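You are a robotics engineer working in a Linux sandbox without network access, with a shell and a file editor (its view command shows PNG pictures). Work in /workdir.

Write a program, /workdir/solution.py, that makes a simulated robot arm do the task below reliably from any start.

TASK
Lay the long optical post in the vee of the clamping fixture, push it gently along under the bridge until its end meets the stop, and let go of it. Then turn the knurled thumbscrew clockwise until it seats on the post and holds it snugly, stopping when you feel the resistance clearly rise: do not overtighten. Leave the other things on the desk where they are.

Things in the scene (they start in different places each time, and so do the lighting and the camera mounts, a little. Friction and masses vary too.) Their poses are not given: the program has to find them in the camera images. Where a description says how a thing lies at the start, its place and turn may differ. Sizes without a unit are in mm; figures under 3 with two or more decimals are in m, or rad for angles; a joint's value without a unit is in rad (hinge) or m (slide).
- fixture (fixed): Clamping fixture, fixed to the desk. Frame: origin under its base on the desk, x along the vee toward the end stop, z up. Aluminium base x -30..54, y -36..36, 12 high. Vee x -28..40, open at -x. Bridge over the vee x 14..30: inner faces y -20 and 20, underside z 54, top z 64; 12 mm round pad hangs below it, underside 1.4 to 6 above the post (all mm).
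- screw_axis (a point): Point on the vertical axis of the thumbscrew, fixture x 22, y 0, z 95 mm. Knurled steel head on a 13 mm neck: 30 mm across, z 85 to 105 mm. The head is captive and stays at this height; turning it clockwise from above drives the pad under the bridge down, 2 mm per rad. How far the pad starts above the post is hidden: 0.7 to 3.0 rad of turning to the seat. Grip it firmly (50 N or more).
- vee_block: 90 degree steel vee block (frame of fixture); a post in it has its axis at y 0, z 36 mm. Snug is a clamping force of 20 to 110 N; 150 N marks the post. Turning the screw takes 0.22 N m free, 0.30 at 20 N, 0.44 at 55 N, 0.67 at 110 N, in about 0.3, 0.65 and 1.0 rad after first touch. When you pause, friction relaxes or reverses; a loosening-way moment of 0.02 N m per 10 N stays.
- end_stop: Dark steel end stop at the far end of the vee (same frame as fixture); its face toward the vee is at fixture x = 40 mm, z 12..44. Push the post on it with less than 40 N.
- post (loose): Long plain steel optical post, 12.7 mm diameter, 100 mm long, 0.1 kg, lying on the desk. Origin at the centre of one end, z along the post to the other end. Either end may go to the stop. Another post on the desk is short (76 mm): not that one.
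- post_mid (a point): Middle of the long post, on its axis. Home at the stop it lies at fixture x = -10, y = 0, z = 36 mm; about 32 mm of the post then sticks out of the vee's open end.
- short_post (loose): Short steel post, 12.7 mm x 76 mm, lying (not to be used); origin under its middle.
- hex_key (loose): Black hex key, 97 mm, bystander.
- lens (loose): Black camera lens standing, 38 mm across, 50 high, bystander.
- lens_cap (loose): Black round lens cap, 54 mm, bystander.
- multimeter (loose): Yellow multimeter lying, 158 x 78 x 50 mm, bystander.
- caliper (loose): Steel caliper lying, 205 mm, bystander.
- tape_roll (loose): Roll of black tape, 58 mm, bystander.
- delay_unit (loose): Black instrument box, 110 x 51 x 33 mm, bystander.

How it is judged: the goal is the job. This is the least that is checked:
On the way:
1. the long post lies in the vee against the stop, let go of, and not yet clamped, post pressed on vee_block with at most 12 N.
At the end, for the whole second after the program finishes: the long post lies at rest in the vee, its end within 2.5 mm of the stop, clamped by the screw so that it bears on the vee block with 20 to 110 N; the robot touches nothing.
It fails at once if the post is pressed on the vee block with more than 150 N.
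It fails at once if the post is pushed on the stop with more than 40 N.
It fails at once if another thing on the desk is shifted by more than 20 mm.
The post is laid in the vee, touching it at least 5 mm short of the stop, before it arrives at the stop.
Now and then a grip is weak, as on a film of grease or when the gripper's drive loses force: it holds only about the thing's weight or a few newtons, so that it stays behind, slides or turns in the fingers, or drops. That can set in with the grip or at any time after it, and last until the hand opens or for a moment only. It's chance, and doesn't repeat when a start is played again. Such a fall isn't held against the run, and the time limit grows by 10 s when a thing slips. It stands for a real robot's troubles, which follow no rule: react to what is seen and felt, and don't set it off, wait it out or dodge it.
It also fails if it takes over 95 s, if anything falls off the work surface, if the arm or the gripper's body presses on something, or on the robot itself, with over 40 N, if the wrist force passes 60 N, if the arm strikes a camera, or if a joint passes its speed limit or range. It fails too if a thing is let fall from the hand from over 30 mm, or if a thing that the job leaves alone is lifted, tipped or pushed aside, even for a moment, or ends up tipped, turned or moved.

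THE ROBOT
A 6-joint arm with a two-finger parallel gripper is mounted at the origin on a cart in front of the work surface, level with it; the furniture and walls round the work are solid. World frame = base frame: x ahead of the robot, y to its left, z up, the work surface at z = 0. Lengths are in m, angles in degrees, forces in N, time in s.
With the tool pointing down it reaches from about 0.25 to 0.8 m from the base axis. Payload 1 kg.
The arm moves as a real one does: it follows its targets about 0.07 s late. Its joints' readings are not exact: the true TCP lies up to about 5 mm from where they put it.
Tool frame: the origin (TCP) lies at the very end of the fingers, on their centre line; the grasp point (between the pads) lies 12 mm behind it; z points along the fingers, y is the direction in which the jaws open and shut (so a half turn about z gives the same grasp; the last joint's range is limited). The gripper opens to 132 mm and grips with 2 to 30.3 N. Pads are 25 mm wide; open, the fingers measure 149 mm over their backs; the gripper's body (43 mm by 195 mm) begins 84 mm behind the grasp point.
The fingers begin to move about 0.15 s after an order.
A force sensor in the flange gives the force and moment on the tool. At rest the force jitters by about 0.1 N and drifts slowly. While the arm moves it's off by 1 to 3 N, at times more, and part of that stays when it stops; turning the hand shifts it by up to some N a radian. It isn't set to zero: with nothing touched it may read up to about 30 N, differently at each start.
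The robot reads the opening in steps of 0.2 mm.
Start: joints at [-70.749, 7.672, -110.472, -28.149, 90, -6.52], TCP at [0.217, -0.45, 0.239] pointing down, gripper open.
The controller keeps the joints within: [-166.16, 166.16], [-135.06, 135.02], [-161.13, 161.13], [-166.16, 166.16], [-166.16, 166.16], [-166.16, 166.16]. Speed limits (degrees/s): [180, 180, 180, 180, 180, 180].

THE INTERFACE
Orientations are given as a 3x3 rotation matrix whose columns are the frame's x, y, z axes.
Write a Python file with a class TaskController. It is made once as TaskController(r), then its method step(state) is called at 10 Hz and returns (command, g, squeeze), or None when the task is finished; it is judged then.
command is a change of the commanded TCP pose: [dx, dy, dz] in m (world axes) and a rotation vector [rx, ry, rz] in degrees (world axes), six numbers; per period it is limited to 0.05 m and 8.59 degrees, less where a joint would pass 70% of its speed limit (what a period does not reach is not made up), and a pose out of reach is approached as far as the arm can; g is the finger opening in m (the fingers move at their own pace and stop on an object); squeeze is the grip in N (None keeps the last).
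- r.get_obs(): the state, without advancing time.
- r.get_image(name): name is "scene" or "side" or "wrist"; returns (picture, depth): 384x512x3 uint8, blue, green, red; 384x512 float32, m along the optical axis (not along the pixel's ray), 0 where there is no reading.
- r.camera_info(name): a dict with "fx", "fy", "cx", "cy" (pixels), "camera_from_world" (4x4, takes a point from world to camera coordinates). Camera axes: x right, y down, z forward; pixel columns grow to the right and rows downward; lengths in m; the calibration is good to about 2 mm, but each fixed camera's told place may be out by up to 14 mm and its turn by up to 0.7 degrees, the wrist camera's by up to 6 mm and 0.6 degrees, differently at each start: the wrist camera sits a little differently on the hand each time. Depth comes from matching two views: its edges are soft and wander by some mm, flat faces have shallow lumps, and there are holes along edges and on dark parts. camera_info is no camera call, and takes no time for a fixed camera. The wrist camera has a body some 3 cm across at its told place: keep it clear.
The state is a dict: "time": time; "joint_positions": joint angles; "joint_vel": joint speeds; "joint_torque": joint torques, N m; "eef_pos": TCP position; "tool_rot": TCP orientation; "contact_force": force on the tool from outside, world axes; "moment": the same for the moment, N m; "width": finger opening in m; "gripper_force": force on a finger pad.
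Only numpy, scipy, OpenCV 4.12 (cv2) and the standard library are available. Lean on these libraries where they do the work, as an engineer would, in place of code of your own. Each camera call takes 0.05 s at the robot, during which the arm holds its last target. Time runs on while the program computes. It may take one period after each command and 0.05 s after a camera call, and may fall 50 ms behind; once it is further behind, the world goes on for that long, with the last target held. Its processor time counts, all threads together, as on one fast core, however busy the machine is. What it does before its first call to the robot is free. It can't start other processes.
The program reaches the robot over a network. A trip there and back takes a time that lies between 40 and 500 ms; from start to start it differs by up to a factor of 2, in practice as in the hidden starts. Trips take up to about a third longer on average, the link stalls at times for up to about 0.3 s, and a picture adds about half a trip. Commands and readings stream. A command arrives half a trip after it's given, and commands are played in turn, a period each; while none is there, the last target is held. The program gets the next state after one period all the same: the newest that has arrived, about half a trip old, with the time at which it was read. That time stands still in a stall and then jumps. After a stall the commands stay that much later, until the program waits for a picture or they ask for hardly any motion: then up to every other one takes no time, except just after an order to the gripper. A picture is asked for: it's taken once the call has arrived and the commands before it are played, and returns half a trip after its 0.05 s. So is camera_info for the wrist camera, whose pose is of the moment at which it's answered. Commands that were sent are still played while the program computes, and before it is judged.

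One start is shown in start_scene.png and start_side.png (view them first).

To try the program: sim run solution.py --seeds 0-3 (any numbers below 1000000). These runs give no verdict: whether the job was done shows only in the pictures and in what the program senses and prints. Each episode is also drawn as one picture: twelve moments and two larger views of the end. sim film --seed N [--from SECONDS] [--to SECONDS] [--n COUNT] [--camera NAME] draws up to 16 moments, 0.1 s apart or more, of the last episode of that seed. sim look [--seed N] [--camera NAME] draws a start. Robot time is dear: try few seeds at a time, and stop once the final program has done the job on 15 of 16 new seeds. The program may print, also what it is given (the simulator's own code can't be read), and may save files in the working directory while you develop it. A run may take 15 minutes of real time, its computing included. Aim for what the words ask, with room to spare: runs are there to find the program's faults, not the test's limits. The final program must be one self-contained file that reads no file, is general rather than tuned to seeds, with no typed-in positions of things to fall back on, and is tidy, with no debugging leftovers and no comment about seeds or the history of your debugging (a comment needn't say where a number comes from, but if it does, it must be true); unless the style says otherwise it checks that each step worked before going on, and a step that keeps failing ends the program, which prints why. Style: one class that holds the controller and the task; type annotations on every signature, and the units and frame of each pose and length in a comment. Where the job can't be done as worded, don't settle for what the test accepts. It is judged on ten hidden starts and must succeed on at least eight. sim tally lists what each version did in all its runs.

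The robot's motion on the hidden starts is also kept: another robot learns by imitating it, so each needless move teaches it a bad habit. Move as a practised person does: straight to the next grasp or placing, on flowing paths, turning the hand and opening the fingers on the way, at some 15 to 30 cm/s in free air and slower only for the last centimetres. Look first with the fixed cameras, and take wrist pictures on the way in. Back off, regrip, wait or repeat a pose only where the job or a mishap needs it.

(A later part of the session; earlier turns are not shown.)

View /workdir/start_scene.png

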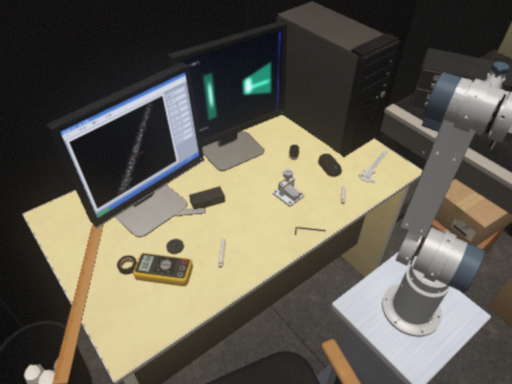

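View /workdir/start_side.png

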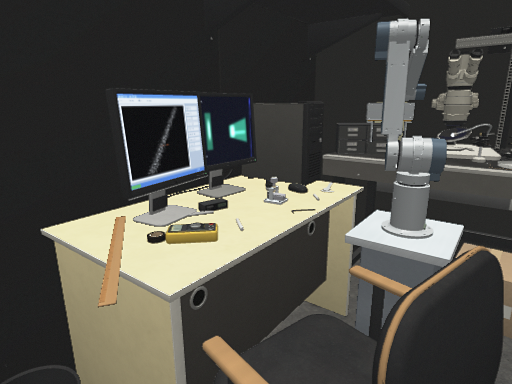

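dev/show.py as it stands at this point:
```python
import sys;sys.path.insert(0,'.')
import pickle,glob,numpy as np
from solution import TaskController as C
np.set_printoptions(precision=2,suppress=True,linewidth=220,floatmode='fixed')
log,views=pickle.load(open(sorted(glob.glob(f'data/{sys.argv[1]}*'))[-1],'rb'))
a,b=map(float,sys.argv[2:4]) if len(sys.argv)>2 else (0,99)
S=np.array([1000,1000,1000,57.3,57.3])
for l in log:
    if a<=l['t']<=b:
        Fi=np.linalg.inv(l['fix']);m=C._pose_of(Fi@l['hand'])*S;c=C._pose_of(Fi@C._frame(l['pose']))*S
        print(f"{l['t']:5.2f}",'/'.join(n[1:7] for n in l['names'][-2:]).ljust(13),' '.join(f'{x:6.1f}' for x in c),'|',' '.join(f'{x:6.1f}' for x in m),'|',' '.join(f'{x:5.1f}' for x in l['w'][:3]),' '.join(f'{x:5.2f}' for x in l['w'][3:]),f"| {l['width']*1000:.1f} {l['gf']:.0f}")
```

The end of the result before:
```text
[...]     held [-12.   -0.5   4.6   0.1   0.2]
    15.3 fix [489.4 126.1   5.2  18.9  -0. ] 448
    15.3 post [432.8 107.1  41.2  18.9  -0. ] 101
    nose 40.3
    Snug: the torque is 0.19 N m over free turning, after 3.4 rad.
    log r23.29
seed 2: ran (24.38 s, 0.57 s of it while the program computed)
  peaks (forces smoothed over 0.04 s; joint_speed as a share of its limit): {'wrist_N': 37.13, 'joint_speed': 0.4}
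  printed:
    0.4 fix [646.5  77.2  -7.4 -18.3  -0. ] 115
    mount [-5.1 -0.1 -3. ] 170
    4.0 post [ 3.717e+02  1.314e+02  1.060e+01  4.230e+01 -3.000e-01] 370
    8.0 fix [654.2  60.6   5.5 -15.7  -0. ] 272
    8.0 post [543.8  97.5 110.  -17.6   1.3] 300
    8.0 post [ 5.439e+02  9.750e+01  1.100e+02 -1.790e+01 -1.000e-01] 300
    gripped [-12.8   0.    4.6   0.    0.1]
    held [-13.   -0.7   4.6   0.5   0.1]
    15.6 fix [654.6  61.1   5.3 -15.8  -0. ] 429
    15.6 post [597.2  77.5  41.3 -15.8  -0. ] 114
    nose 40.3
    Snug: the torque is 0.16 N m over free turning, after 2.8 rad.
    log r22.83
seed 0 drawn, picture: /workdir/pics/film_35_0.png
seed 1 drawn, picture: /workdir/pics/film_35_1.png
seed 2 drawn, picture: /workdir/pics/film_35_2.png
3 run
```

```bash
cd /workdir; python3 dev/show.py r22.83 8.8 23 | cut -c1-5,6-19,20- | awk 'NR<48 || NR>70'; python3 dev/show.py r23.29 9.4 13.4 | cut -c1-5,20-
```

```bash
cd /workdir; python3 dev/show.py r23.29 16.3 23 | cut -c1-5,20-; python3 dev/show.py r24.62 10.4 14.2 | cut -c1-5,20-;python3 dev/show.py r24.62 20.4 24 | cut -c1-5,20-
```

```text
 8.82 lay_in/glide   -82.2    0.6   43.8   -0.5    0.5 |  -84.2    0.6   58.0   -0.7    0.4 |  -0.0  -0.1  -0.2 -0.00 -0.00  0.00 | 11.9 30
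 8.91 lay_in/glide   -82.1    0.6   39.7   -0.5    0.5 |  -83.0    0.6   52.8   -0.6    0.4 |  -0.3   0.2  -0.3 -0.00 -0.01  0.01 | 11.9 30
 9.02 lay_in/glide   -82.1    0.6   36.7   -0.5    0.5 |  -82.5    0.5   46.5   -0.5    0.4 |  -0.7  -0.2  -0.1  0.00 -0.01 -0.00 | 11.9 30
 9.12 lay_in/glide   -82.0    0.6   34.8   -0.5    0.5 |  -82.3    0.5   41.8   -0.5    0.4 |  -0.2   0.3   0.2 -0.01 -0.01 -0.00 | 11.9 30
 9.22 lay_in/glide   -82.0    0.6   34.0   -0.5    0.5 |  -82.1    0.6   38.3   -0.5    0.4 |  -0.1   0.1  -0.9  0.00 -0.01 -0.00 | 11.9 30
 9.32 bring_/lay_in  -82.0    0.6   33.5   -0.5    0.5 |  -82.0    0.6   35.9   -0.5    0.4 |  -0.5  -0.1  -0.4 -0.00 -0.00 -0.01 | 11.9 30
 9.42 bring_/lay_in  -82.0    0.6   33.0   -0.5    0.5 |  -82.0    0.6   34.5   -0.5    0.4 |  -0.6  -0.0  -0.3 -0.00 -0.01 -0.00 | 11.9 30
 9.52 bring_/lay_in  -82.0    0.6   32.5   -0.5    0.5 |  -81.9    0.6   33.9   -0.5    0.4 |  -0.5  -0.0   0.1 -0.00 -0.00 -0.00 | 11.9 30
 9.62 bring_/lay_in  -82.0    0.6   32.0   -0.5    0.5 |  -81.8    0.6   33.5   -0.5    0.4 |  -0.5   0.0  -0.2 -0.01 -0.01 -0.00 | 11.9 30
 9.62 bring_/lay_in  -82.0    0.6   32.0   -0.5    0.5 |  -81.8    0.6   33.5   -0.5    0.4 |  -0.5   0.0  -0.2 -0.01 -0.01 -0.00 | 11.9 30
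 9.82 bring_/lay_in  -82.0    0.6   31.5   -0.5    0.5 |  -81.9    0.6   32.6   -0.5    0.4 |  -0.7   0.3  -0.2 -0.00 -0.01 -0.01 | 11.9 30
 9.92 bring_/lay_in  -82.0    0.6   31.0   -0.5    0.5 |  -81.8    0.6   32.4   -0.5    0.4 |  -0.5  -0.4   0.3 -0.04 -0.02 -0.02 | 11.9 30
10.02 bring_/lay_in  -82.0    0.6   30.5   -0.5    0.5 |  -81.8    0.6   32.2   -0.5    0.4 |  -0.5  -0.2   0.2 -0.03 -0.04 -0.02 | 11.9 30
10.12 bring_/lay_in  -82.0    0.6   30.0   -0.5    0.5 |  -81.7    0.6   31.9   -0.5    0.3 |  -0.4  -0.3   0.5 -0.05 -0.03 -0.02 | 11.9 30
10.22 bring_/lay_in  -82.0    0.6   29.5   -0.5    0.5 |  -81.7    0.7   31.5   -0.5    0.3 |  -0.9   0.0   1.7 -0.02 -0.03 -0.02 | 11.9 30
10.32 bring_/lay_in  -82.0    0.6   29.0   -0.5    0.5 |  -81.6    0.7   31.1   -0.5    0.3 |  -1.0  -0.1   2.3 -0.05 -0.00 -0.02 | 11.9 30
10.42 bring_/push_h  -79.0    0.6   30.6   -0.5    0.5 |  -81.5    0.7   30.7   -0.5    0.3 |  -1.8  -0.3   3.9 -0.08  0.02 -0.03 | 11.9 30
10.51 bring_/push_h  -76.0    0.6   30.7   -0.5    0.5 |  -81.5    0.7   30.3   -0.5    0.3 |  -1.9  -0.4   4.8 -0.09  0.03 -0.03 | 11.9 30
10.62 bring_/push_h  -73.0    0.6   30.9   -0.5    0.5 |  -81.5    0.7   29.8   -0.5    0.3 |  -2.4  -0.6   5.9 -0.11  0.04 -0.03 | 11.9 30
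10.71 bring_/push_h  -70.0    0.5   31.0   -0.5    0.5 |  -79.9    0.8   30.4   -0.4    0.3 |  -1.6   0.6   3.9 -0.04  0.06 -0.02 | 11.9 30
10.81 bring_/push_h  -67.0    0.5   31.1   -0.5    0.5 |  -76.7    0.7   31.1   -0.5    0.3 |  -1.6   0.3   3.0 -0.02  0.02 -0.01 | 11.9 30
10.92 bring_/push_h  -64.0    0.5   31.2   -0.5    0.5 |  -73.4    0.7   31.0   -0.5    0.3 |  -1.8  -0.2   3.8 -0.01  0.06 -0.01 | 11.9 30
11.02 bring_/push_h  -61.0    0.5   31.2   -0.5    0.5 |  -70.5    0.6   31.1   -0.5    0.4 |  -2.1  -0.2   3.8  0.00  0.07 -0.01 | 11.9 30
11.12 bring_/push_h  -58.0    0.5   31.3   -0.5    0.5 |  -67.6    0.6   31.2   -0.5    0.4 |  -2.5   0.3   4.0 -0.01  0.08 -0.02 | 11.9 30
11.22 bring_/push_h  -55.0    0.5   31.5   -0.5    0.5 |  -64.6    0.6   31.2   -0.5    0.4 |  -2.3   0.4   4.2 -0.02  0.09 -0.02 | 11.9 30
11.31 bring_/push_h  -52.4    0.5   31.6   -0.5    0.5 |  -61.9    0.6   31.3   -0.5    0.4 |  -2.1  -0.2   4.5 -0.02  0.10 -0.01 | 11.9 30
11.41 bring_/push_h  -50.7    0.5   31.7   -0.5    0.5 |  -58.9    0.5   31.4   -0.5    0.4 |  -2.1  -0.1   4.4 -0.05  0.10 -0.02 | 11.9 30
11.52 bring_/push_h  -49.6    0.5   31.8   -0.5    0.5 |  -55.7    0.5   31.5   -0.5    0.4 |  -1.7  -0.1   3.5 -0.05  0.11 -0.03 | 11.9 30
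11.62 bring_/push_h  -48.9    0.5   31.8   -0.5    0.5 |  -52.9    0.5   31.6   -0.5    0.4 |  -1.8   0.4   3.3 -0.05  0.10 -0.04 | 11.9 30
11.72 bring_/push_h  -48.4    0.5   31.9   -0.5    0.5 |  -51.0    0.5   31.6   -0.5    0.4 |  -1.4   0.1   3.6 -0.03  0.08 -0.04 | 11.9 30
11.82 bring_/push_h  -48.0    0.5   32.0   -0.5    0.5 |  -49.9    0.4   31.6   -0.5    0.4 |  -1.4  -0.1   3.5 -0.04  0.07 -0.04 | 11.9 30
11.93 bring_/push_h  -47.6    0.5   32.1   -0.5    0.5 |  -49.1    0.4   31.7   -0.5    0.4 |  -1.3  -0.0   3.1 -0.03  0.05 -0.05 | 11.9 30
12.02 bring_/push_h  -47.2    0.5   32.1   -0.5    0.5 |  -48.7    0.4   31.7   -0.5    0.4 |  -1.3   0.1   2.4 -0.02  0.03 -0.05 | 11.9 30
12.12 bring_/push_h  -46.8    0.5   32.1   -0.5    0.5 |  -48.3    0.4   31.7   -0.5    0.4 |  -1.0   0.3   1.8 -0.01  0.00 -0.05 | 11.9 30
12.22 bring_/push_h  -46.4    0.5   32.1   -0.5    0.5 |  -47.9    0.4   31.8   -0.5    0.4 |  -0.8   0.1   1.8 -0.01 -0.01 -0.04 | 11.9 30
12.32 bring_/push_h  -46.0    0.5   32.1   -0.5    0.5 |  -47.5    0.4   31.8   -0.5    0.4 |  -1.1  -0.0   1.3 -0.01 -0.02 -0.02 | 11.9 30
12.42 bring_/push_h  -45.6    0.5   32.1   -0.5    0.5 |  -47.1    0.4   31.9   -0.5    0.4 |  -0.7   0.1   1.0 -0.02 -0.03 -0.02 | 11.9 30
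12.52 bring_/push_h  -45.2    0.5   32.1   -0.5    0.5 |  -46.9    0.4   31.8   -0.5    0.5 |  -3.0  -0.0   2.1 -0.01  0.38 -0.05 | 11.9 30
12.62 bring_/push_h  -47.4    0.5   32.1   -0.5    0.5 |  -46.9    0.4   31.7   -0.5    0.5 |  -6.4  -0.4   4.7 -0.14  1.03 -0.07 | 11.9 30
12.72 let_go/open_f  -47.4    0.5   32.1   -0.5    0.5 |  -46.9    0.5   31.6   -0.4    0.6 |  -9.6  -1.4   7.2 -0.30  1.58 -0.08 | 11.9 30
12.81 let_go/open_f  -47.4    0.5   32.1   -0.5    0.5 |  -46.8    0.5   31.6   -0.4    0.6 | -11.6  -2.1   8.7 -0.40  1.96 -0.09 | 11.9 30
12.92 let_go/open_f  -47.4    0.5   32.1   -0.5    0.5 |  -46.9    0.5   31.6   -0.4    0.6 | -11.5  -2.0   8.7 -0.40  1.94 -0.08 | 11.9 30
13.02 let_go/open_f  -47.4    0.5   32.1   -0.5    0.5 |  -46.9    0.5   31.6   -0.4    0.6 | -10.3  -1.8   8.5 -0.32  1.72 -0.06 | 11.9 30
13.11 let_go/glide   -47.4    0.5   36.8   -0.5    0.5 |  -46.1    0.6   32.0   -0.4    0.4 |   0.0   0.0   0.0  0.00 -0.00  0.00 | 23.3 0
13.22 let_go/glide   -47.4    0.5   47.2   -0.4    0.5 |  -46.0    0.6   32.1   -0.4    0.4 |  -0.6   0.1  -0.2  0.00  0.00 -0.00 | 45.0 0
13.32 let_go/glide   -47.2    0.5   63.5   -0.2    0.5 |  -46.7    0.4   31.6   -0.4    0.4 |  -0.4   0.5   0.0 -0.01  0.02 -0.00 | 49.5 0
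13.42 let_go/glide   -46.3    0.5   85.8    1.1    0.5 |  -47.5    0.2   33.1   -0.4    0.5 |  -0.6  -0.1  -0.9  0.00  0.01 -0.00 | 50.0 0
16.13 tighte/glide    22.0   -0.1   91.1   97.4   -0.0 |   22.7   -0.3  102.8   97.4   -0.1 |  -0.4  -0.3  -0.9  0.02  0.01 -0.00 | 50.0 0
16.23 tighte/glide    22.0   -0.0   88.4   97.4   -0.0 |   22.3   -0.4   97.3   97.4   -0.1 |  -0.8  -1.2  -0.1  0.02  0.01 -0.02 | 50.0 0
16.33 tighte/glide    22.0   -0.0   86.7   97.4   -0.0 |   22.4   -0.4   93.4   97.4   -0.1 |  -0.0  -0.7  -0.1  0.02  0.01 -0.01 | 50.0 0
16.43 tighte/glide    22.0    0.0   86.0   97.4   -0.0 |   22.3   -0.4   90.0   97.4   -0.1 |  -0.3  -0.7  -0.5  0.02  0.01 -0.01 | 50.0 0
16.53 tighte/close_   22.0    0.0   86.0   97.4   -0.0 |   22.2   -0.4   87.7   97.4   -0.1 |   0.0   0.0   0.0  0.00  0.00  0.00 | 50.0 0
16.62 tighte/close_   22.0    0.0   86.0   97.4   -0.0 |   22.2   -0.4   86.5   97.4   -0.1 |   0.0   0.0   0.0  0.00  0.00  0.00 | 50.0 0
16.73 tighte/close_   22.0    0.0   86.0   97.4   -0.0 |   22.2   -0.4   86.1   97.4   -0.1 |   0.0   0.0   0.0  0.00  0.00  0.00 | 50.0 0
16.79 tighte/close_   22.0    0.0   86.0   97.4   -0.0 |   22.2   -0.4   86.1   97.4   -0.1 |   0.0   0.0   0.0  0.00  0.00  0.00 | 49.0 0
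16.79 tighte/close_   22.0    0.0   86.0   97.4   -0.0 |   22.2   -0.4   86.1   97.4   -0.1 |   0.0   0.0   0.0  0.00  0.00  0.00 | 49.0 0
17.04 tighte/close_   22.0    0.0   86.0   97.4   -0.0 |   21.3   -0.4   85.9   97.4   -0.2 |  -3.9  25.2  27.1  4.94  0.73  0.04 | 29.5 30
17.13 tighte/turn_s   21.0   -0.3   87.0   95.7   -0.0 |   21.3   -0.4   85.9   97.4   -0.2 |  -3.8  25.1  26.9  4.94  0.71  0.03 | 29.5 30
17.19 tighte/turn_s   20.1   -0.5   87.9   92.2   -0.0 |   21.3   -0.4   85.9   97.4   -0.2 |  -3.8  25.2  27.1  4.93  0.73  0.04 | 29.5 30
17.33 tighte/turn_s   19.1   -0.8   88.9   87.4   -0.0 |   21.3   -0.4   85.9   97.3   -0.2 |  -3.6  25.2  26.5  4.86  0.76  0.17 | 29.5 30
17.44 tighte/turn_s   18.8   -0.9   89.2   82.5   -0.0 |   21.1   -0.5   86.0   95.6   -0.2 |  -1.9  10.5  11.8  1.95  0.34  0.21 | 29.5 30
17.54 tighte/turn_s   18.9   -0.9   89.2   77.6   -0.0 |   21.0   -0.6   86.1   92.3   -0.2 |   1.3  -3.2   1.8 -0.71 -0.19  0.23 | 29.5 30
17.62 tighte/turn_s   19.4   -0.7   89.1   72.7   -0.0 |   20.8   -0.6   86.2   88.5   -0.2 |   3.9 -13.4  -6.3 -2.63 -0.82  0.24 | 29.5 30
17.73 tighte/turn_s   20.1   -0.5   88.8   67.9   -0.0 |   20.8   -0.7   86.2   83.3   -0.2 |   6.6 -17.0 -10.2 -3.40 -1.35  0.24 | 29.5 30
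17.83 tighte/turn_s   20.9   -0.4   88.5   63.0   -0.0 |   20.8   -0.7   86.2   78.5   -0.3 |   8.6 -17.3 -10.0 -3.33 -1.60  0.23 | 29.5 30
17.93 tighte/turn_s   21.6   -0.2   88.2   58.1   -0.0 |   20.8   -0.7   86.2   73.6   -0.3 |   9.1 -17.0 -10.4 -3.29 -1.87  0.24 | 29.5 30
18.02 tighte/turn_s   22.3   -0.0   88.0   53.3   -0.0 |   20.8   -0.7   86.2   69.5   -0.3 |   9.8 -17.4 -10.1 -3.23 -2.09  0.24 | 29.5 30
18.13 tighte/turn_s   23.0    0.1   87.6   48.4   -0.0 |   20.9   -0.7   86.3   63.8   -0.3 |  10.8 -14.3 -12.9 -2.68 -2.03  0.24 | 29.5 30
18.23 tighte/turn_s   23.4    0.2   87.4   43.5   -0.0 |   21.0   -0.7   86.2   59.4   -0.2 |   6.9  -9.6  -6.9 -1.60 -1.31  0.23 | 29.5 30
18.32 tighte/turn_s   23.5    0.2   87.4   38.7   -0.0 |   21.2   -0.6   86.2   54.5   -0.2 |   1.5  -3.9  -0.7 -0.51 -0.26  0.23 | 29.5 30
18.43 tighte/turn_s   23.4    0.1   87.5   33.8   -0.0 |   21.3   -0.6   86.1   49.2   -0.1 |  -4.9   0.5   5.5  0.37  0.95  0.21 | 29.5 30
18.53 tighte/turn_s   23.0   -0.1   87.6   28.9   -0.0 |   21.4   -0.6   86.1   44.4   -0.0 |  -8.0   1.7   6.3  0.62  1.54  0.21 | 29.5 30
18.62 tighte/turn_s   22.7   -0.2   87.8   24.0   -0.0 |   21.4   -0.6   86.1   39.9   -0.0 |  -8.7   0.5   7.3  0.52  1.62  0.21 | 29.5 30
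18.73 tighte/turn_s   22.4   -0.3   88.0   19.2   -0.0 |   21.4   -0.7   86.1   34.6    0.0 |  -7.9   0.2   6.8  0.36  1.60  0.22 | 29.5 30
18.83 tighte/turn_s   22.1   -0.4   88.1   14.3   -0.0 |   21.4   -0.7   86.1   29.7    0.0 |  -7.7  -1.0   6.9  0.23  1.59  0.21 | 29.5 30
18.94 tighte/turn_s   21.8   -0.5   88.3    9.4   -0.0 |   21.5   -0.7   86.1   24.5    0.0 |  -7.9  -1.5   6.7  0.10  1.56  0.21 | 29.5 30
18.97 tighte/turn_s   21.5   -0.7   88.4    4.6   -0.0 |   21.5   -0.7   86.1   23.3    0.0 |  -7.9  -1.5   6.4  0.06  1.55  0.22 | 29.5 30
18.97 tighte/turn_s   21.5   -0.7   88.4   -0.3   -0.0 |   21.5   -0.7   86.1   23.3    0.0 |  -7.9  -1.5   6.4  0.06  1.55  0.22 | 29.5 30
19.23 tighte/turn_s   21.3   -0.8   88.5   -5.2   -0.0 |   21.5   -0.8   86.1   14.0    0.1 |  -7.4  -3.8   6.7 -0.15  1.54  0.24 | 29.5 30
19.34 tighte/turn_s   21.0   -0.9   88.7  -10.1   -0.0 |   21.5   -0.8   86.1    9.8    0.1 |  -6.2  -4.5   7.8 -0.22  1.31  0.23 | 29.5 30
19.43 tighte/turn_s   20.8   -0.9   88.9  -14.9   -0.0 |   21.4   -0.8   86.1    5.4    0.1 |  -5.8  -4.3   8.0 -0.30  1.20  0.23 | 29.5 30
19.53 tighte/turn_s   20.5   -1.0   89.2  -19.8   -0.0 |   21.5   -0.9   86.1    0.5    0.1 |  -5.5  -5.4   8.7 -0.40  1.22  0.22 | 29.5 30
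19.62 tighte/turn_s   20.4   -1.1   89.3  -24.7   -0.0 |   21.4   -0.9   86.1   -3.5    0.1 |  -3.8  -5.7   7.2 -0.35  0.84  0.23 | 29.5 30
19.73 tighte/turn_s   20.3   -1.1   89.4  -29.5   -0.0 |   21.3   -1.0   86.1   -9.2    0.0 |   0.8  -4.2   4.4 -0.07  0.11  0.25 | 29.5 30
19.83 tighte/turn_s   20.4   -1.1   89.4  -34.4   -0.0 |   21.3   -1.0   86.2  -14.1    0.0 |   3.4  -2.9   1.9  0.21 -0.35  0.26 | 29.5 30
19.94 tighte/turn_s   20.6   -1.0   89.4  -39.3   -0.0 |   21.2   -1.0   86.2  -19.4   -0.0 |   5.8   0.1  -0.8  0.61 -0.81  0.28 | 29.5 30
20.02 tighte/turn_s   20.9   -0.9   89.4  -43.6   -0.0 |   21.2   -1.1   86.2  -23.4   -0.0 |   7.0   0.6  -1.2  0.87 -1.00  0.29 | 29.5 30
20.13 tighte/turn_s   21.1   -0.8   89.4  -47.1   -0.0 |   21.2   -1.1   86.3  -28.7   -0.0 |   6.6   1.0  -1.5  0.91 -0.86  0.31 | 29.5 30
20.23 tighte/turn_s   21.3   -0.8   89.4  -49.5   -0.0 |   21.2   -1.1   86.3  -33.2   -0.0 |   5.5   1.1  -0.8  0.83 -0.66  0.32 | 29.5 30
20.33 tighte/turn_s   21.4   -0.7   89.4  -51.2   -0.0 |   21.2   -1.1   86.3  -38.4   -0.0 |   5.2  -0.3   1.3  0.66 -0.42  0.36 | 29.5 30
20.43 tighte/turn_s   21.5   -0.7   89.4  -52.9   -0.0 |   21.2   -1.2   86.3  -42.7   -0.0 |   3.9  -1.2   2.6  0.48 -0.25  0.35 | 29.5 30
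20.53 tighte/turn_s   21.6   -0.7   89.4  -54.6   -0.0 |   21.2   -1.2   86.3  -46.3   -0.0 |   3.4  -1.7   2.8  0.31 -0.11  0.36 | 29.5 30
20.63 tighte/turn_s   21.7   -0.6   89.4  -56.4   -0.0 |   21.2   -1.2   86.3  -49.0   -0.0 |   2.9  -1.6   4.5  0.33 -0.14  0.36 | 29.5 30
20.74 tighte/turn_s   21.7   -0.6   89.5  -58.1   -0.0 |   21.2   -1.2   86.4  -51.0   -0.0 |   3.5  -1.8   5.1  0.35 -0.15  0.37 | 29.5 30
20.83 tighte/turn_s   21.8   -0.6   89.6  -59.8   -0.0 |   21.2   -1.2   86.4  -52.6    0.0 |   3.4  -1.9   4.4  0.34 -0.09  0.37 | 29.5 30
20.93 tighte/turn_s   21.9   -0.5   89.6  -61.5   -0.0 |   21.2   -1.2   86.4  -54.4    0.0 |   3.4   0.3   2.6  0.70 -0.11  0.36 | 29.5 30
21.03 tighte/turn_s   22.1   -0.4   89.6  -63.2   -0.0 |   21.1   -1.2   86.4  -56.1    0.0 |   3.1   2.0   0.2  1.04 -0.12  0.41 | 29.5 30
21.13 tighte/turn_s   22.4   -0.3   89.6  -65.0   -0.0 |   21.1   -1.3   86.5  -57.8    0.0 |   3.6   2.7  -1.8  1.34 -0.10  0.41 | 29.5 30
21.23 tighte/turn_s   22.6   -0.2   89.6  -66.7   -0.0 |   21.1   -1.3   86.5  -59.6    0.0 |   2.9   2.9  -2.8  1.41 -0.08  0.39 | 29.5 30
21.33 tighte/turn_s   22.9   -0.1   89.6  -68.4   -0.0 |   21.1   -1.3   86.5  -61.3    0.0 |   3.1   3.2  -3.0  1.42 -0.05  0.36 | 29.5 30
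21.43 tighte/turn_s   23.1    0.1   89.5  -70.1   -0.0 |   21.1   -1.3   86.5  -63.0    0.0 |   3.3   3.8  -4.9  1.49  0.01  0.43 | 29.5 30
21.52 tighte/turn_s   23.4    0.2   89.4  -71.8   -0.0 |   21.1   -1.3   86.5  -64.6    0.0 |   3.1   3.9  -6.3  1.56  0.03  0.40 | 29.5 30
21.62 tighte/open_f   23.4    0.2   89.4  -71.8   -0.0 |   21.1   -1.3   86.6  -66.3    0.0 |   2.9   4.3  -8.1  1.67  0.06  0.42 | 29.5 30
21.73 tighte/open_f   23.4    0.2   89.4  -71.8   -0.0 |   21.1   -1.3   86.6  -68.2    0.0 |   2.8   4.8  -9.9  1.79  0.09  0.43 | 29.5 30
21.82 tighte/open_f   23.4    0.2   89.4  -71.8   -0.0 |   21.0   -1.3   86.6  -69.8    0.0 |   3.5   5.6 -12.0  1.87  0.13  0.37 | 29.5 30
21.93 tighte/open_f   23.4    0.2   89.4  -71.8   -0.0 |   21.1   -1.3   86.6  -71.4    0.0 |   2.5   1.4  -8.3  1.08  0.22  0.42 | 29.5 30
22.03 tighte/open_f   23.4    0.2   89.4  -71.8   -0.0 |   21.1   -1.3   86.6  -71.9   -0.0 |   1.7  -0.6  -9.5  0.69  0.41  0.40 | 29.5 30
22.13 tighte/glide    23.4    0.2   92.3  -71.8   -0.0 |   23.2   -1.3   88.8  -72.0   -0.2 |   0.0  -0.0   0.0  0.00  0.00  0.00 | 43.8 0
22.24 tighte/glide    23.4    0.2   99.9  -71.8   -0.0 |   23.9   -1.1   89.5  -72.0   -0.2 |  -0.6  -0.2  -1.6 -0.02  0.02 -0.01 | 49.3 0
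22.34 tighte/glide    23.4    0.2  112.2  -71.8   -0.0 |   23.8   -0.9   89.5  -72.0   -0.2 |  -0.5  -0.1  -1.3 -0.02  0.03 -0.00 | 50.0 0
22.43 tighte/glide    23.4    0.2  123.8  -71.8   -0.0 |   23.6   -0.5   89.5  -71.9   -0.2 |  -0.3  -0.6  -1.7 -0.02  0.04  0.01 | 50.0 0
22.53 tighte/glide    23.4    0.2  132.2  -71.8   -0.0 |   23.2   -0.3   89.6  -71.9   -0.2 |   0.0  -0.2  -2.2 -0.01  0.03  0.00 | 50.0 0
22.64 tighte/glide    23.4    0.2  137.4  -71.8   -0.0 |   22.5   -0.3   96.0  -71.9   -0.1 |  -0.2  -0.0  -1.6 -0.02  0.04 -0.00 | 50.0 0
22.73 tighte/glide    23.4    0.2  139.4  -71.8   -0.0 |   23.1   -0.0  108.4  -71.9   -0.2 |  -0.5  -0.6  -1.5 -0.02  0.03 -0.00 | 50.0 0
22.83                 23.4    0.2  139.4  -71.8   -0.0 |   24.0    0.3  122.6  -71.9   -0.2 |  -0.6  -1.2  -1.8 -0.02  0.03  0.00 | 50.0 0
 9.43  -83.0    0.5   36.8   -0.1    0.5 |  -84.4    0.3   45.0   -0.1    0.5 |   0.3   0.3  -0.4 -0.01 -0.01  0.00 | 11.9 30
 9.53  -83.0    0.5   34.9   -0.1    0.5 |  -83.8    0.5   40.7   -0.1    0.5 |   0.2   0.2  -0.2 -0.00 -0.01  0.00 | 11.9 30
 9.62  -83.0    0.5   34.0   -0.1    0.5 |  -83.5    0.5   37.5   -0.1    0.4 |   0.5  -0.0   0.4 -0.00 -0.02  0.00 | 11.9 30
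 9.72  -83.0    0.5   33.5   -0.1    0.5 |  -83.4    0.6   35.3   -0.1    0.4 |   0.7  -0.1   0.0 -0.00 -0.01  0.00 | 11.9 30
 9.82  -83.0    0.5   33.0   -0.1    0.5 |  -83.2    0.5   34.2   -0.1    0.4 |   0.1   0.1   0.3 -0.03 -0.01 -0.01 | 11.9 30
 9.92  -83.0    0.5   32.5   -0.1    0.5 |  -83.0    0.5   33.8   -0.1    0.4 |  -0.2  -0.2   0.2 -0.05 -0.01 -0.02 | 11.9 30
10.03  -83.0    0.5   32.0   -0.1    0.5 |  -82.9    0.4   33.5   -0.1    0.3 |  -0.0  -0.3   0.5 -0.08 -0.03 -0.03 | 11.9 30
10.12  -83.0    0.5   31.5   -0.1    0.5 |  -82.8    0.4   33.0   -0.1    0.3 |   0.2  -0.4   1.4 -0.13 -0.06 -0.06 | 11.9 30
10.22  -83.0    0.5   31.0   -0.1    0.5 |  -82.8    0.3   32.5   -0.1    0.3 |   0.2  -1.1   1.5 -0.21 -0.07 -0.08 | 11.9 30
10.32  -83.0    0.5   30.5   -0.1    0.5 |  -82.7    0.2   32.0   -0.1    0.3 |   0.0  -1.7   2.5 -0.31 -0.06 -0.10 | 11.9 30
10.43  -80.0    0.4   31.4   -0.1    0.5 |  -82.6    0.2   31.6   -0.1    0.3 |  -0.1  -1.9   3.3 -0.40 -0.07 -0.12 | 11.9 30
10.53  -77.0    0.3   31.5   -0.1    0.5 |  -82.6    0.1   31.1   -0.1    0.3 |  -0.6  -2.3   4.0 -0.50 -0.08 -0.14 | 11.9 30
10.62  -74.0    0.2   31.6   -0.1    0.5 |  -80.9   -0.0   31.3   -0.1    0.3 |  -0.4  -2.0   1.9 -0.35  0.04 -0.10 | 11.9 30
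10.72  -71.0    0.2   31.5   -0.1    0.5 |  -77.7   -0.0   31.8   -0.1    0.3 |  -0.5  -1.8   1.3 -0.33  0.02 -0.09 | 11.9 30
10.82  -68.0    0.1   31.6   -0.1    0.5 |  -74.6   -0.1   31.8   -0.1    0.3 |  -0.7  -1.5   2.1 -0.42  0.04 -0.11 | 11.9 30
10.93  -65.0   -0.0   31.6   -0.1    0.5 |  -71.8   -0.1   31.7   -0.1    0.3 |  -0.7  -2.2   2.3 -0.44  0.06 -0.09 | 11.9 30
11.03  -62.0   -0.1   31.6   -0.1    0.5 |  -68.8   -0.2   31.7   -0.1    0.4 |  -0.8  -2.0   2.7 -0.43  0.06 -0.08 | 11.9 30
11.12  -59.0   -0.2   31.7   -0.1    0.5 |  -66.1   -0.2   31.7   -0.1    0.4 |  -0.9  -2.1   2.8 -0.42  0.07 -0.08 | 11.9 30
11.22  -56.0   -0.3   31.8   -0.1    0.5 |  -62.9   -0.2   31.7   -0.1    0.4 |  -1.4  -2.4   3.1 -0.45  0.10 -0.09 | 11.9 30
11.32  -53.4   -0.4   31.8   -0.1    0.5 |  -59.9   -0.3   31.8   -0.1    0.4 |  -0.9  -2.1   3.3 -0.46  0.10 -0.07 | 11.9 30
11.43  -51.6   -0.5   31.9   -0.1    0.5 |  -56.9   -0.3   31.8   -0.1    0.4 |  -0.8  -2.3   3.1 -0.46  0.11 -0.07 | 11.9 30
11.53  -50.5   -0.6   32.0   -0.1    0.5 |  -54.1   -0.4   31.8   -0.1    0.4 |  -1.1  -2.5   3.2 -0.46  0.11 -0.06 | 11.9 30
11.62  -49.8   -0.6   32.0   -0.1    0.5 |  -52.1   -0.4   31.9   -0.1    0.4 |  -1.2  -2.2   3.0 -0.43  0.11 -0.05 | 11.9 30
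11.72  -49.3   -0.7   32.1   -0.1    0.5 |  -50.9   -0.4   31.9   -0.1    0.4 |  -1.3  -2.2   3.4 -0.40  0.12 -0.04 | 11.9 30
11.82  -48.9   -0.8   32.2   -0.1    0.5 |  -50.1   -0.4   31.9   -0.1    0.4 |  -1.2  -1.9   2.9 -0.35  0.11 -0.04 | 11.9 30
11.93  -48.5   -0.9   32.2   -0.1    0.5 |  -49.6   -0.5   32.0   -0.1    0.4 |  -1.0  -1.7   2.9 -0.31  0.09 -0.04 | 11.9 30
12.03  -48.1   -0.9   32.2   -0.1    0.5 |  -49.2   -0.5   32.0   -0.1    0.4 |  -0.8  -1.7   2.3 -0.25  0.07 -0.03 | 11.9 30
12.12  -47.7   -0.9   32.3   -0.1    0.5 |  -48.8   -0.5   32.0   -0.1    0.4 |  -0.5  -1.4   1.9 -0.19  0.04 -0.03 | 11.9 30
12.22  -47.3   -1.0   32.3   -0.1    0.5 |  -48.5   -0.5   32.0   -0.1    0.4 |  -0.7  -0.8   2.1 -0.12  0.02 -0.03 | 11.9 30
12.32  -46.9   -1.0   32.3   -0.1    0.5 |  -48.0   -0.5   32.1   -0.1    0.4 |  -0.4  -0.4   1.6 -0.07  0.01 -0.02 | 11.9 30
12.43  -46.5   -1.0   32.3   -0.1    0.5 |  -47.6   -0.6   32.1   -0.1    0.4 |  -0.6  -0.2   1.6 -0.02 -0.01 -0.02 | 11.9 30
12.53  -46.1   -1.0   32.3   -0.1    0.5 |  -47.2   -0.6   32.1   -0.1    0.4 |  -0.6   0.0   1.6  0.00 -0.02 -0.01 | 11.9 30
12.62  -45.7   -1.0   32.3   -0.1    0.5 |  -46.8   -0.6   32.1   -0.1    0.4 |  -1.7   0.6   2.2  0.05  0.23 -0.02 | 11.9 30
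12.72  -45.3   -1.0   32.5   -0.1    0.5 |  -46.8   -0.6   32.0   -0.1    0.5 |  -4.4   0.7   4.9  0.07  0.71 -0.04 | 11.9 30
12.83  -47.2   -1.0   32.5   -0.1    0.5 |  -46.8   -0.6   31.9   -0.1    0.5 |  -7.7   0.6   7.6  0.06  1.29 -0.03 | 11.9 30
12.93  -47.2   -1.0   32.5   -0.1    0.5 |  -46.8   -0.6   31.8   -0.1    0.5 |  -9.2   0.2   9.3  0.03  1.62 -0.03 | 11.9 30
13.02  -47.2   -1.0   32.5   -0.1    0.5 |  -46.8   -0.6   31.8   -0.1    0.5 |  -8.9   0.3   8.9  0.03  1.56 -0.03 | 11.9 30
13.12  -47.2   -1.0   32.5   -0.1    0.5 |  -46.8   -0.6   31.8   -0.1    0.5 |  -8.7   0.5   9.2  0.02  1.56 -0.03 | 11.9 30
13.22  -47.2   -1.0   37.0   -0.1    0.5 |  -46.4   -0.6   32.1   -0.1    0.5 |   0.0   0.0   0.0  0.00  0.00  0.00 | 23.3 0
13.32  -47.2   -1.0   47.2   -0.1    0.5 |  -46.2   -0.6   32.2   -0.1    0.4 |   0.2  -0.1  -0.1 -0.02  0.01  0.00 | 44.0 0
```

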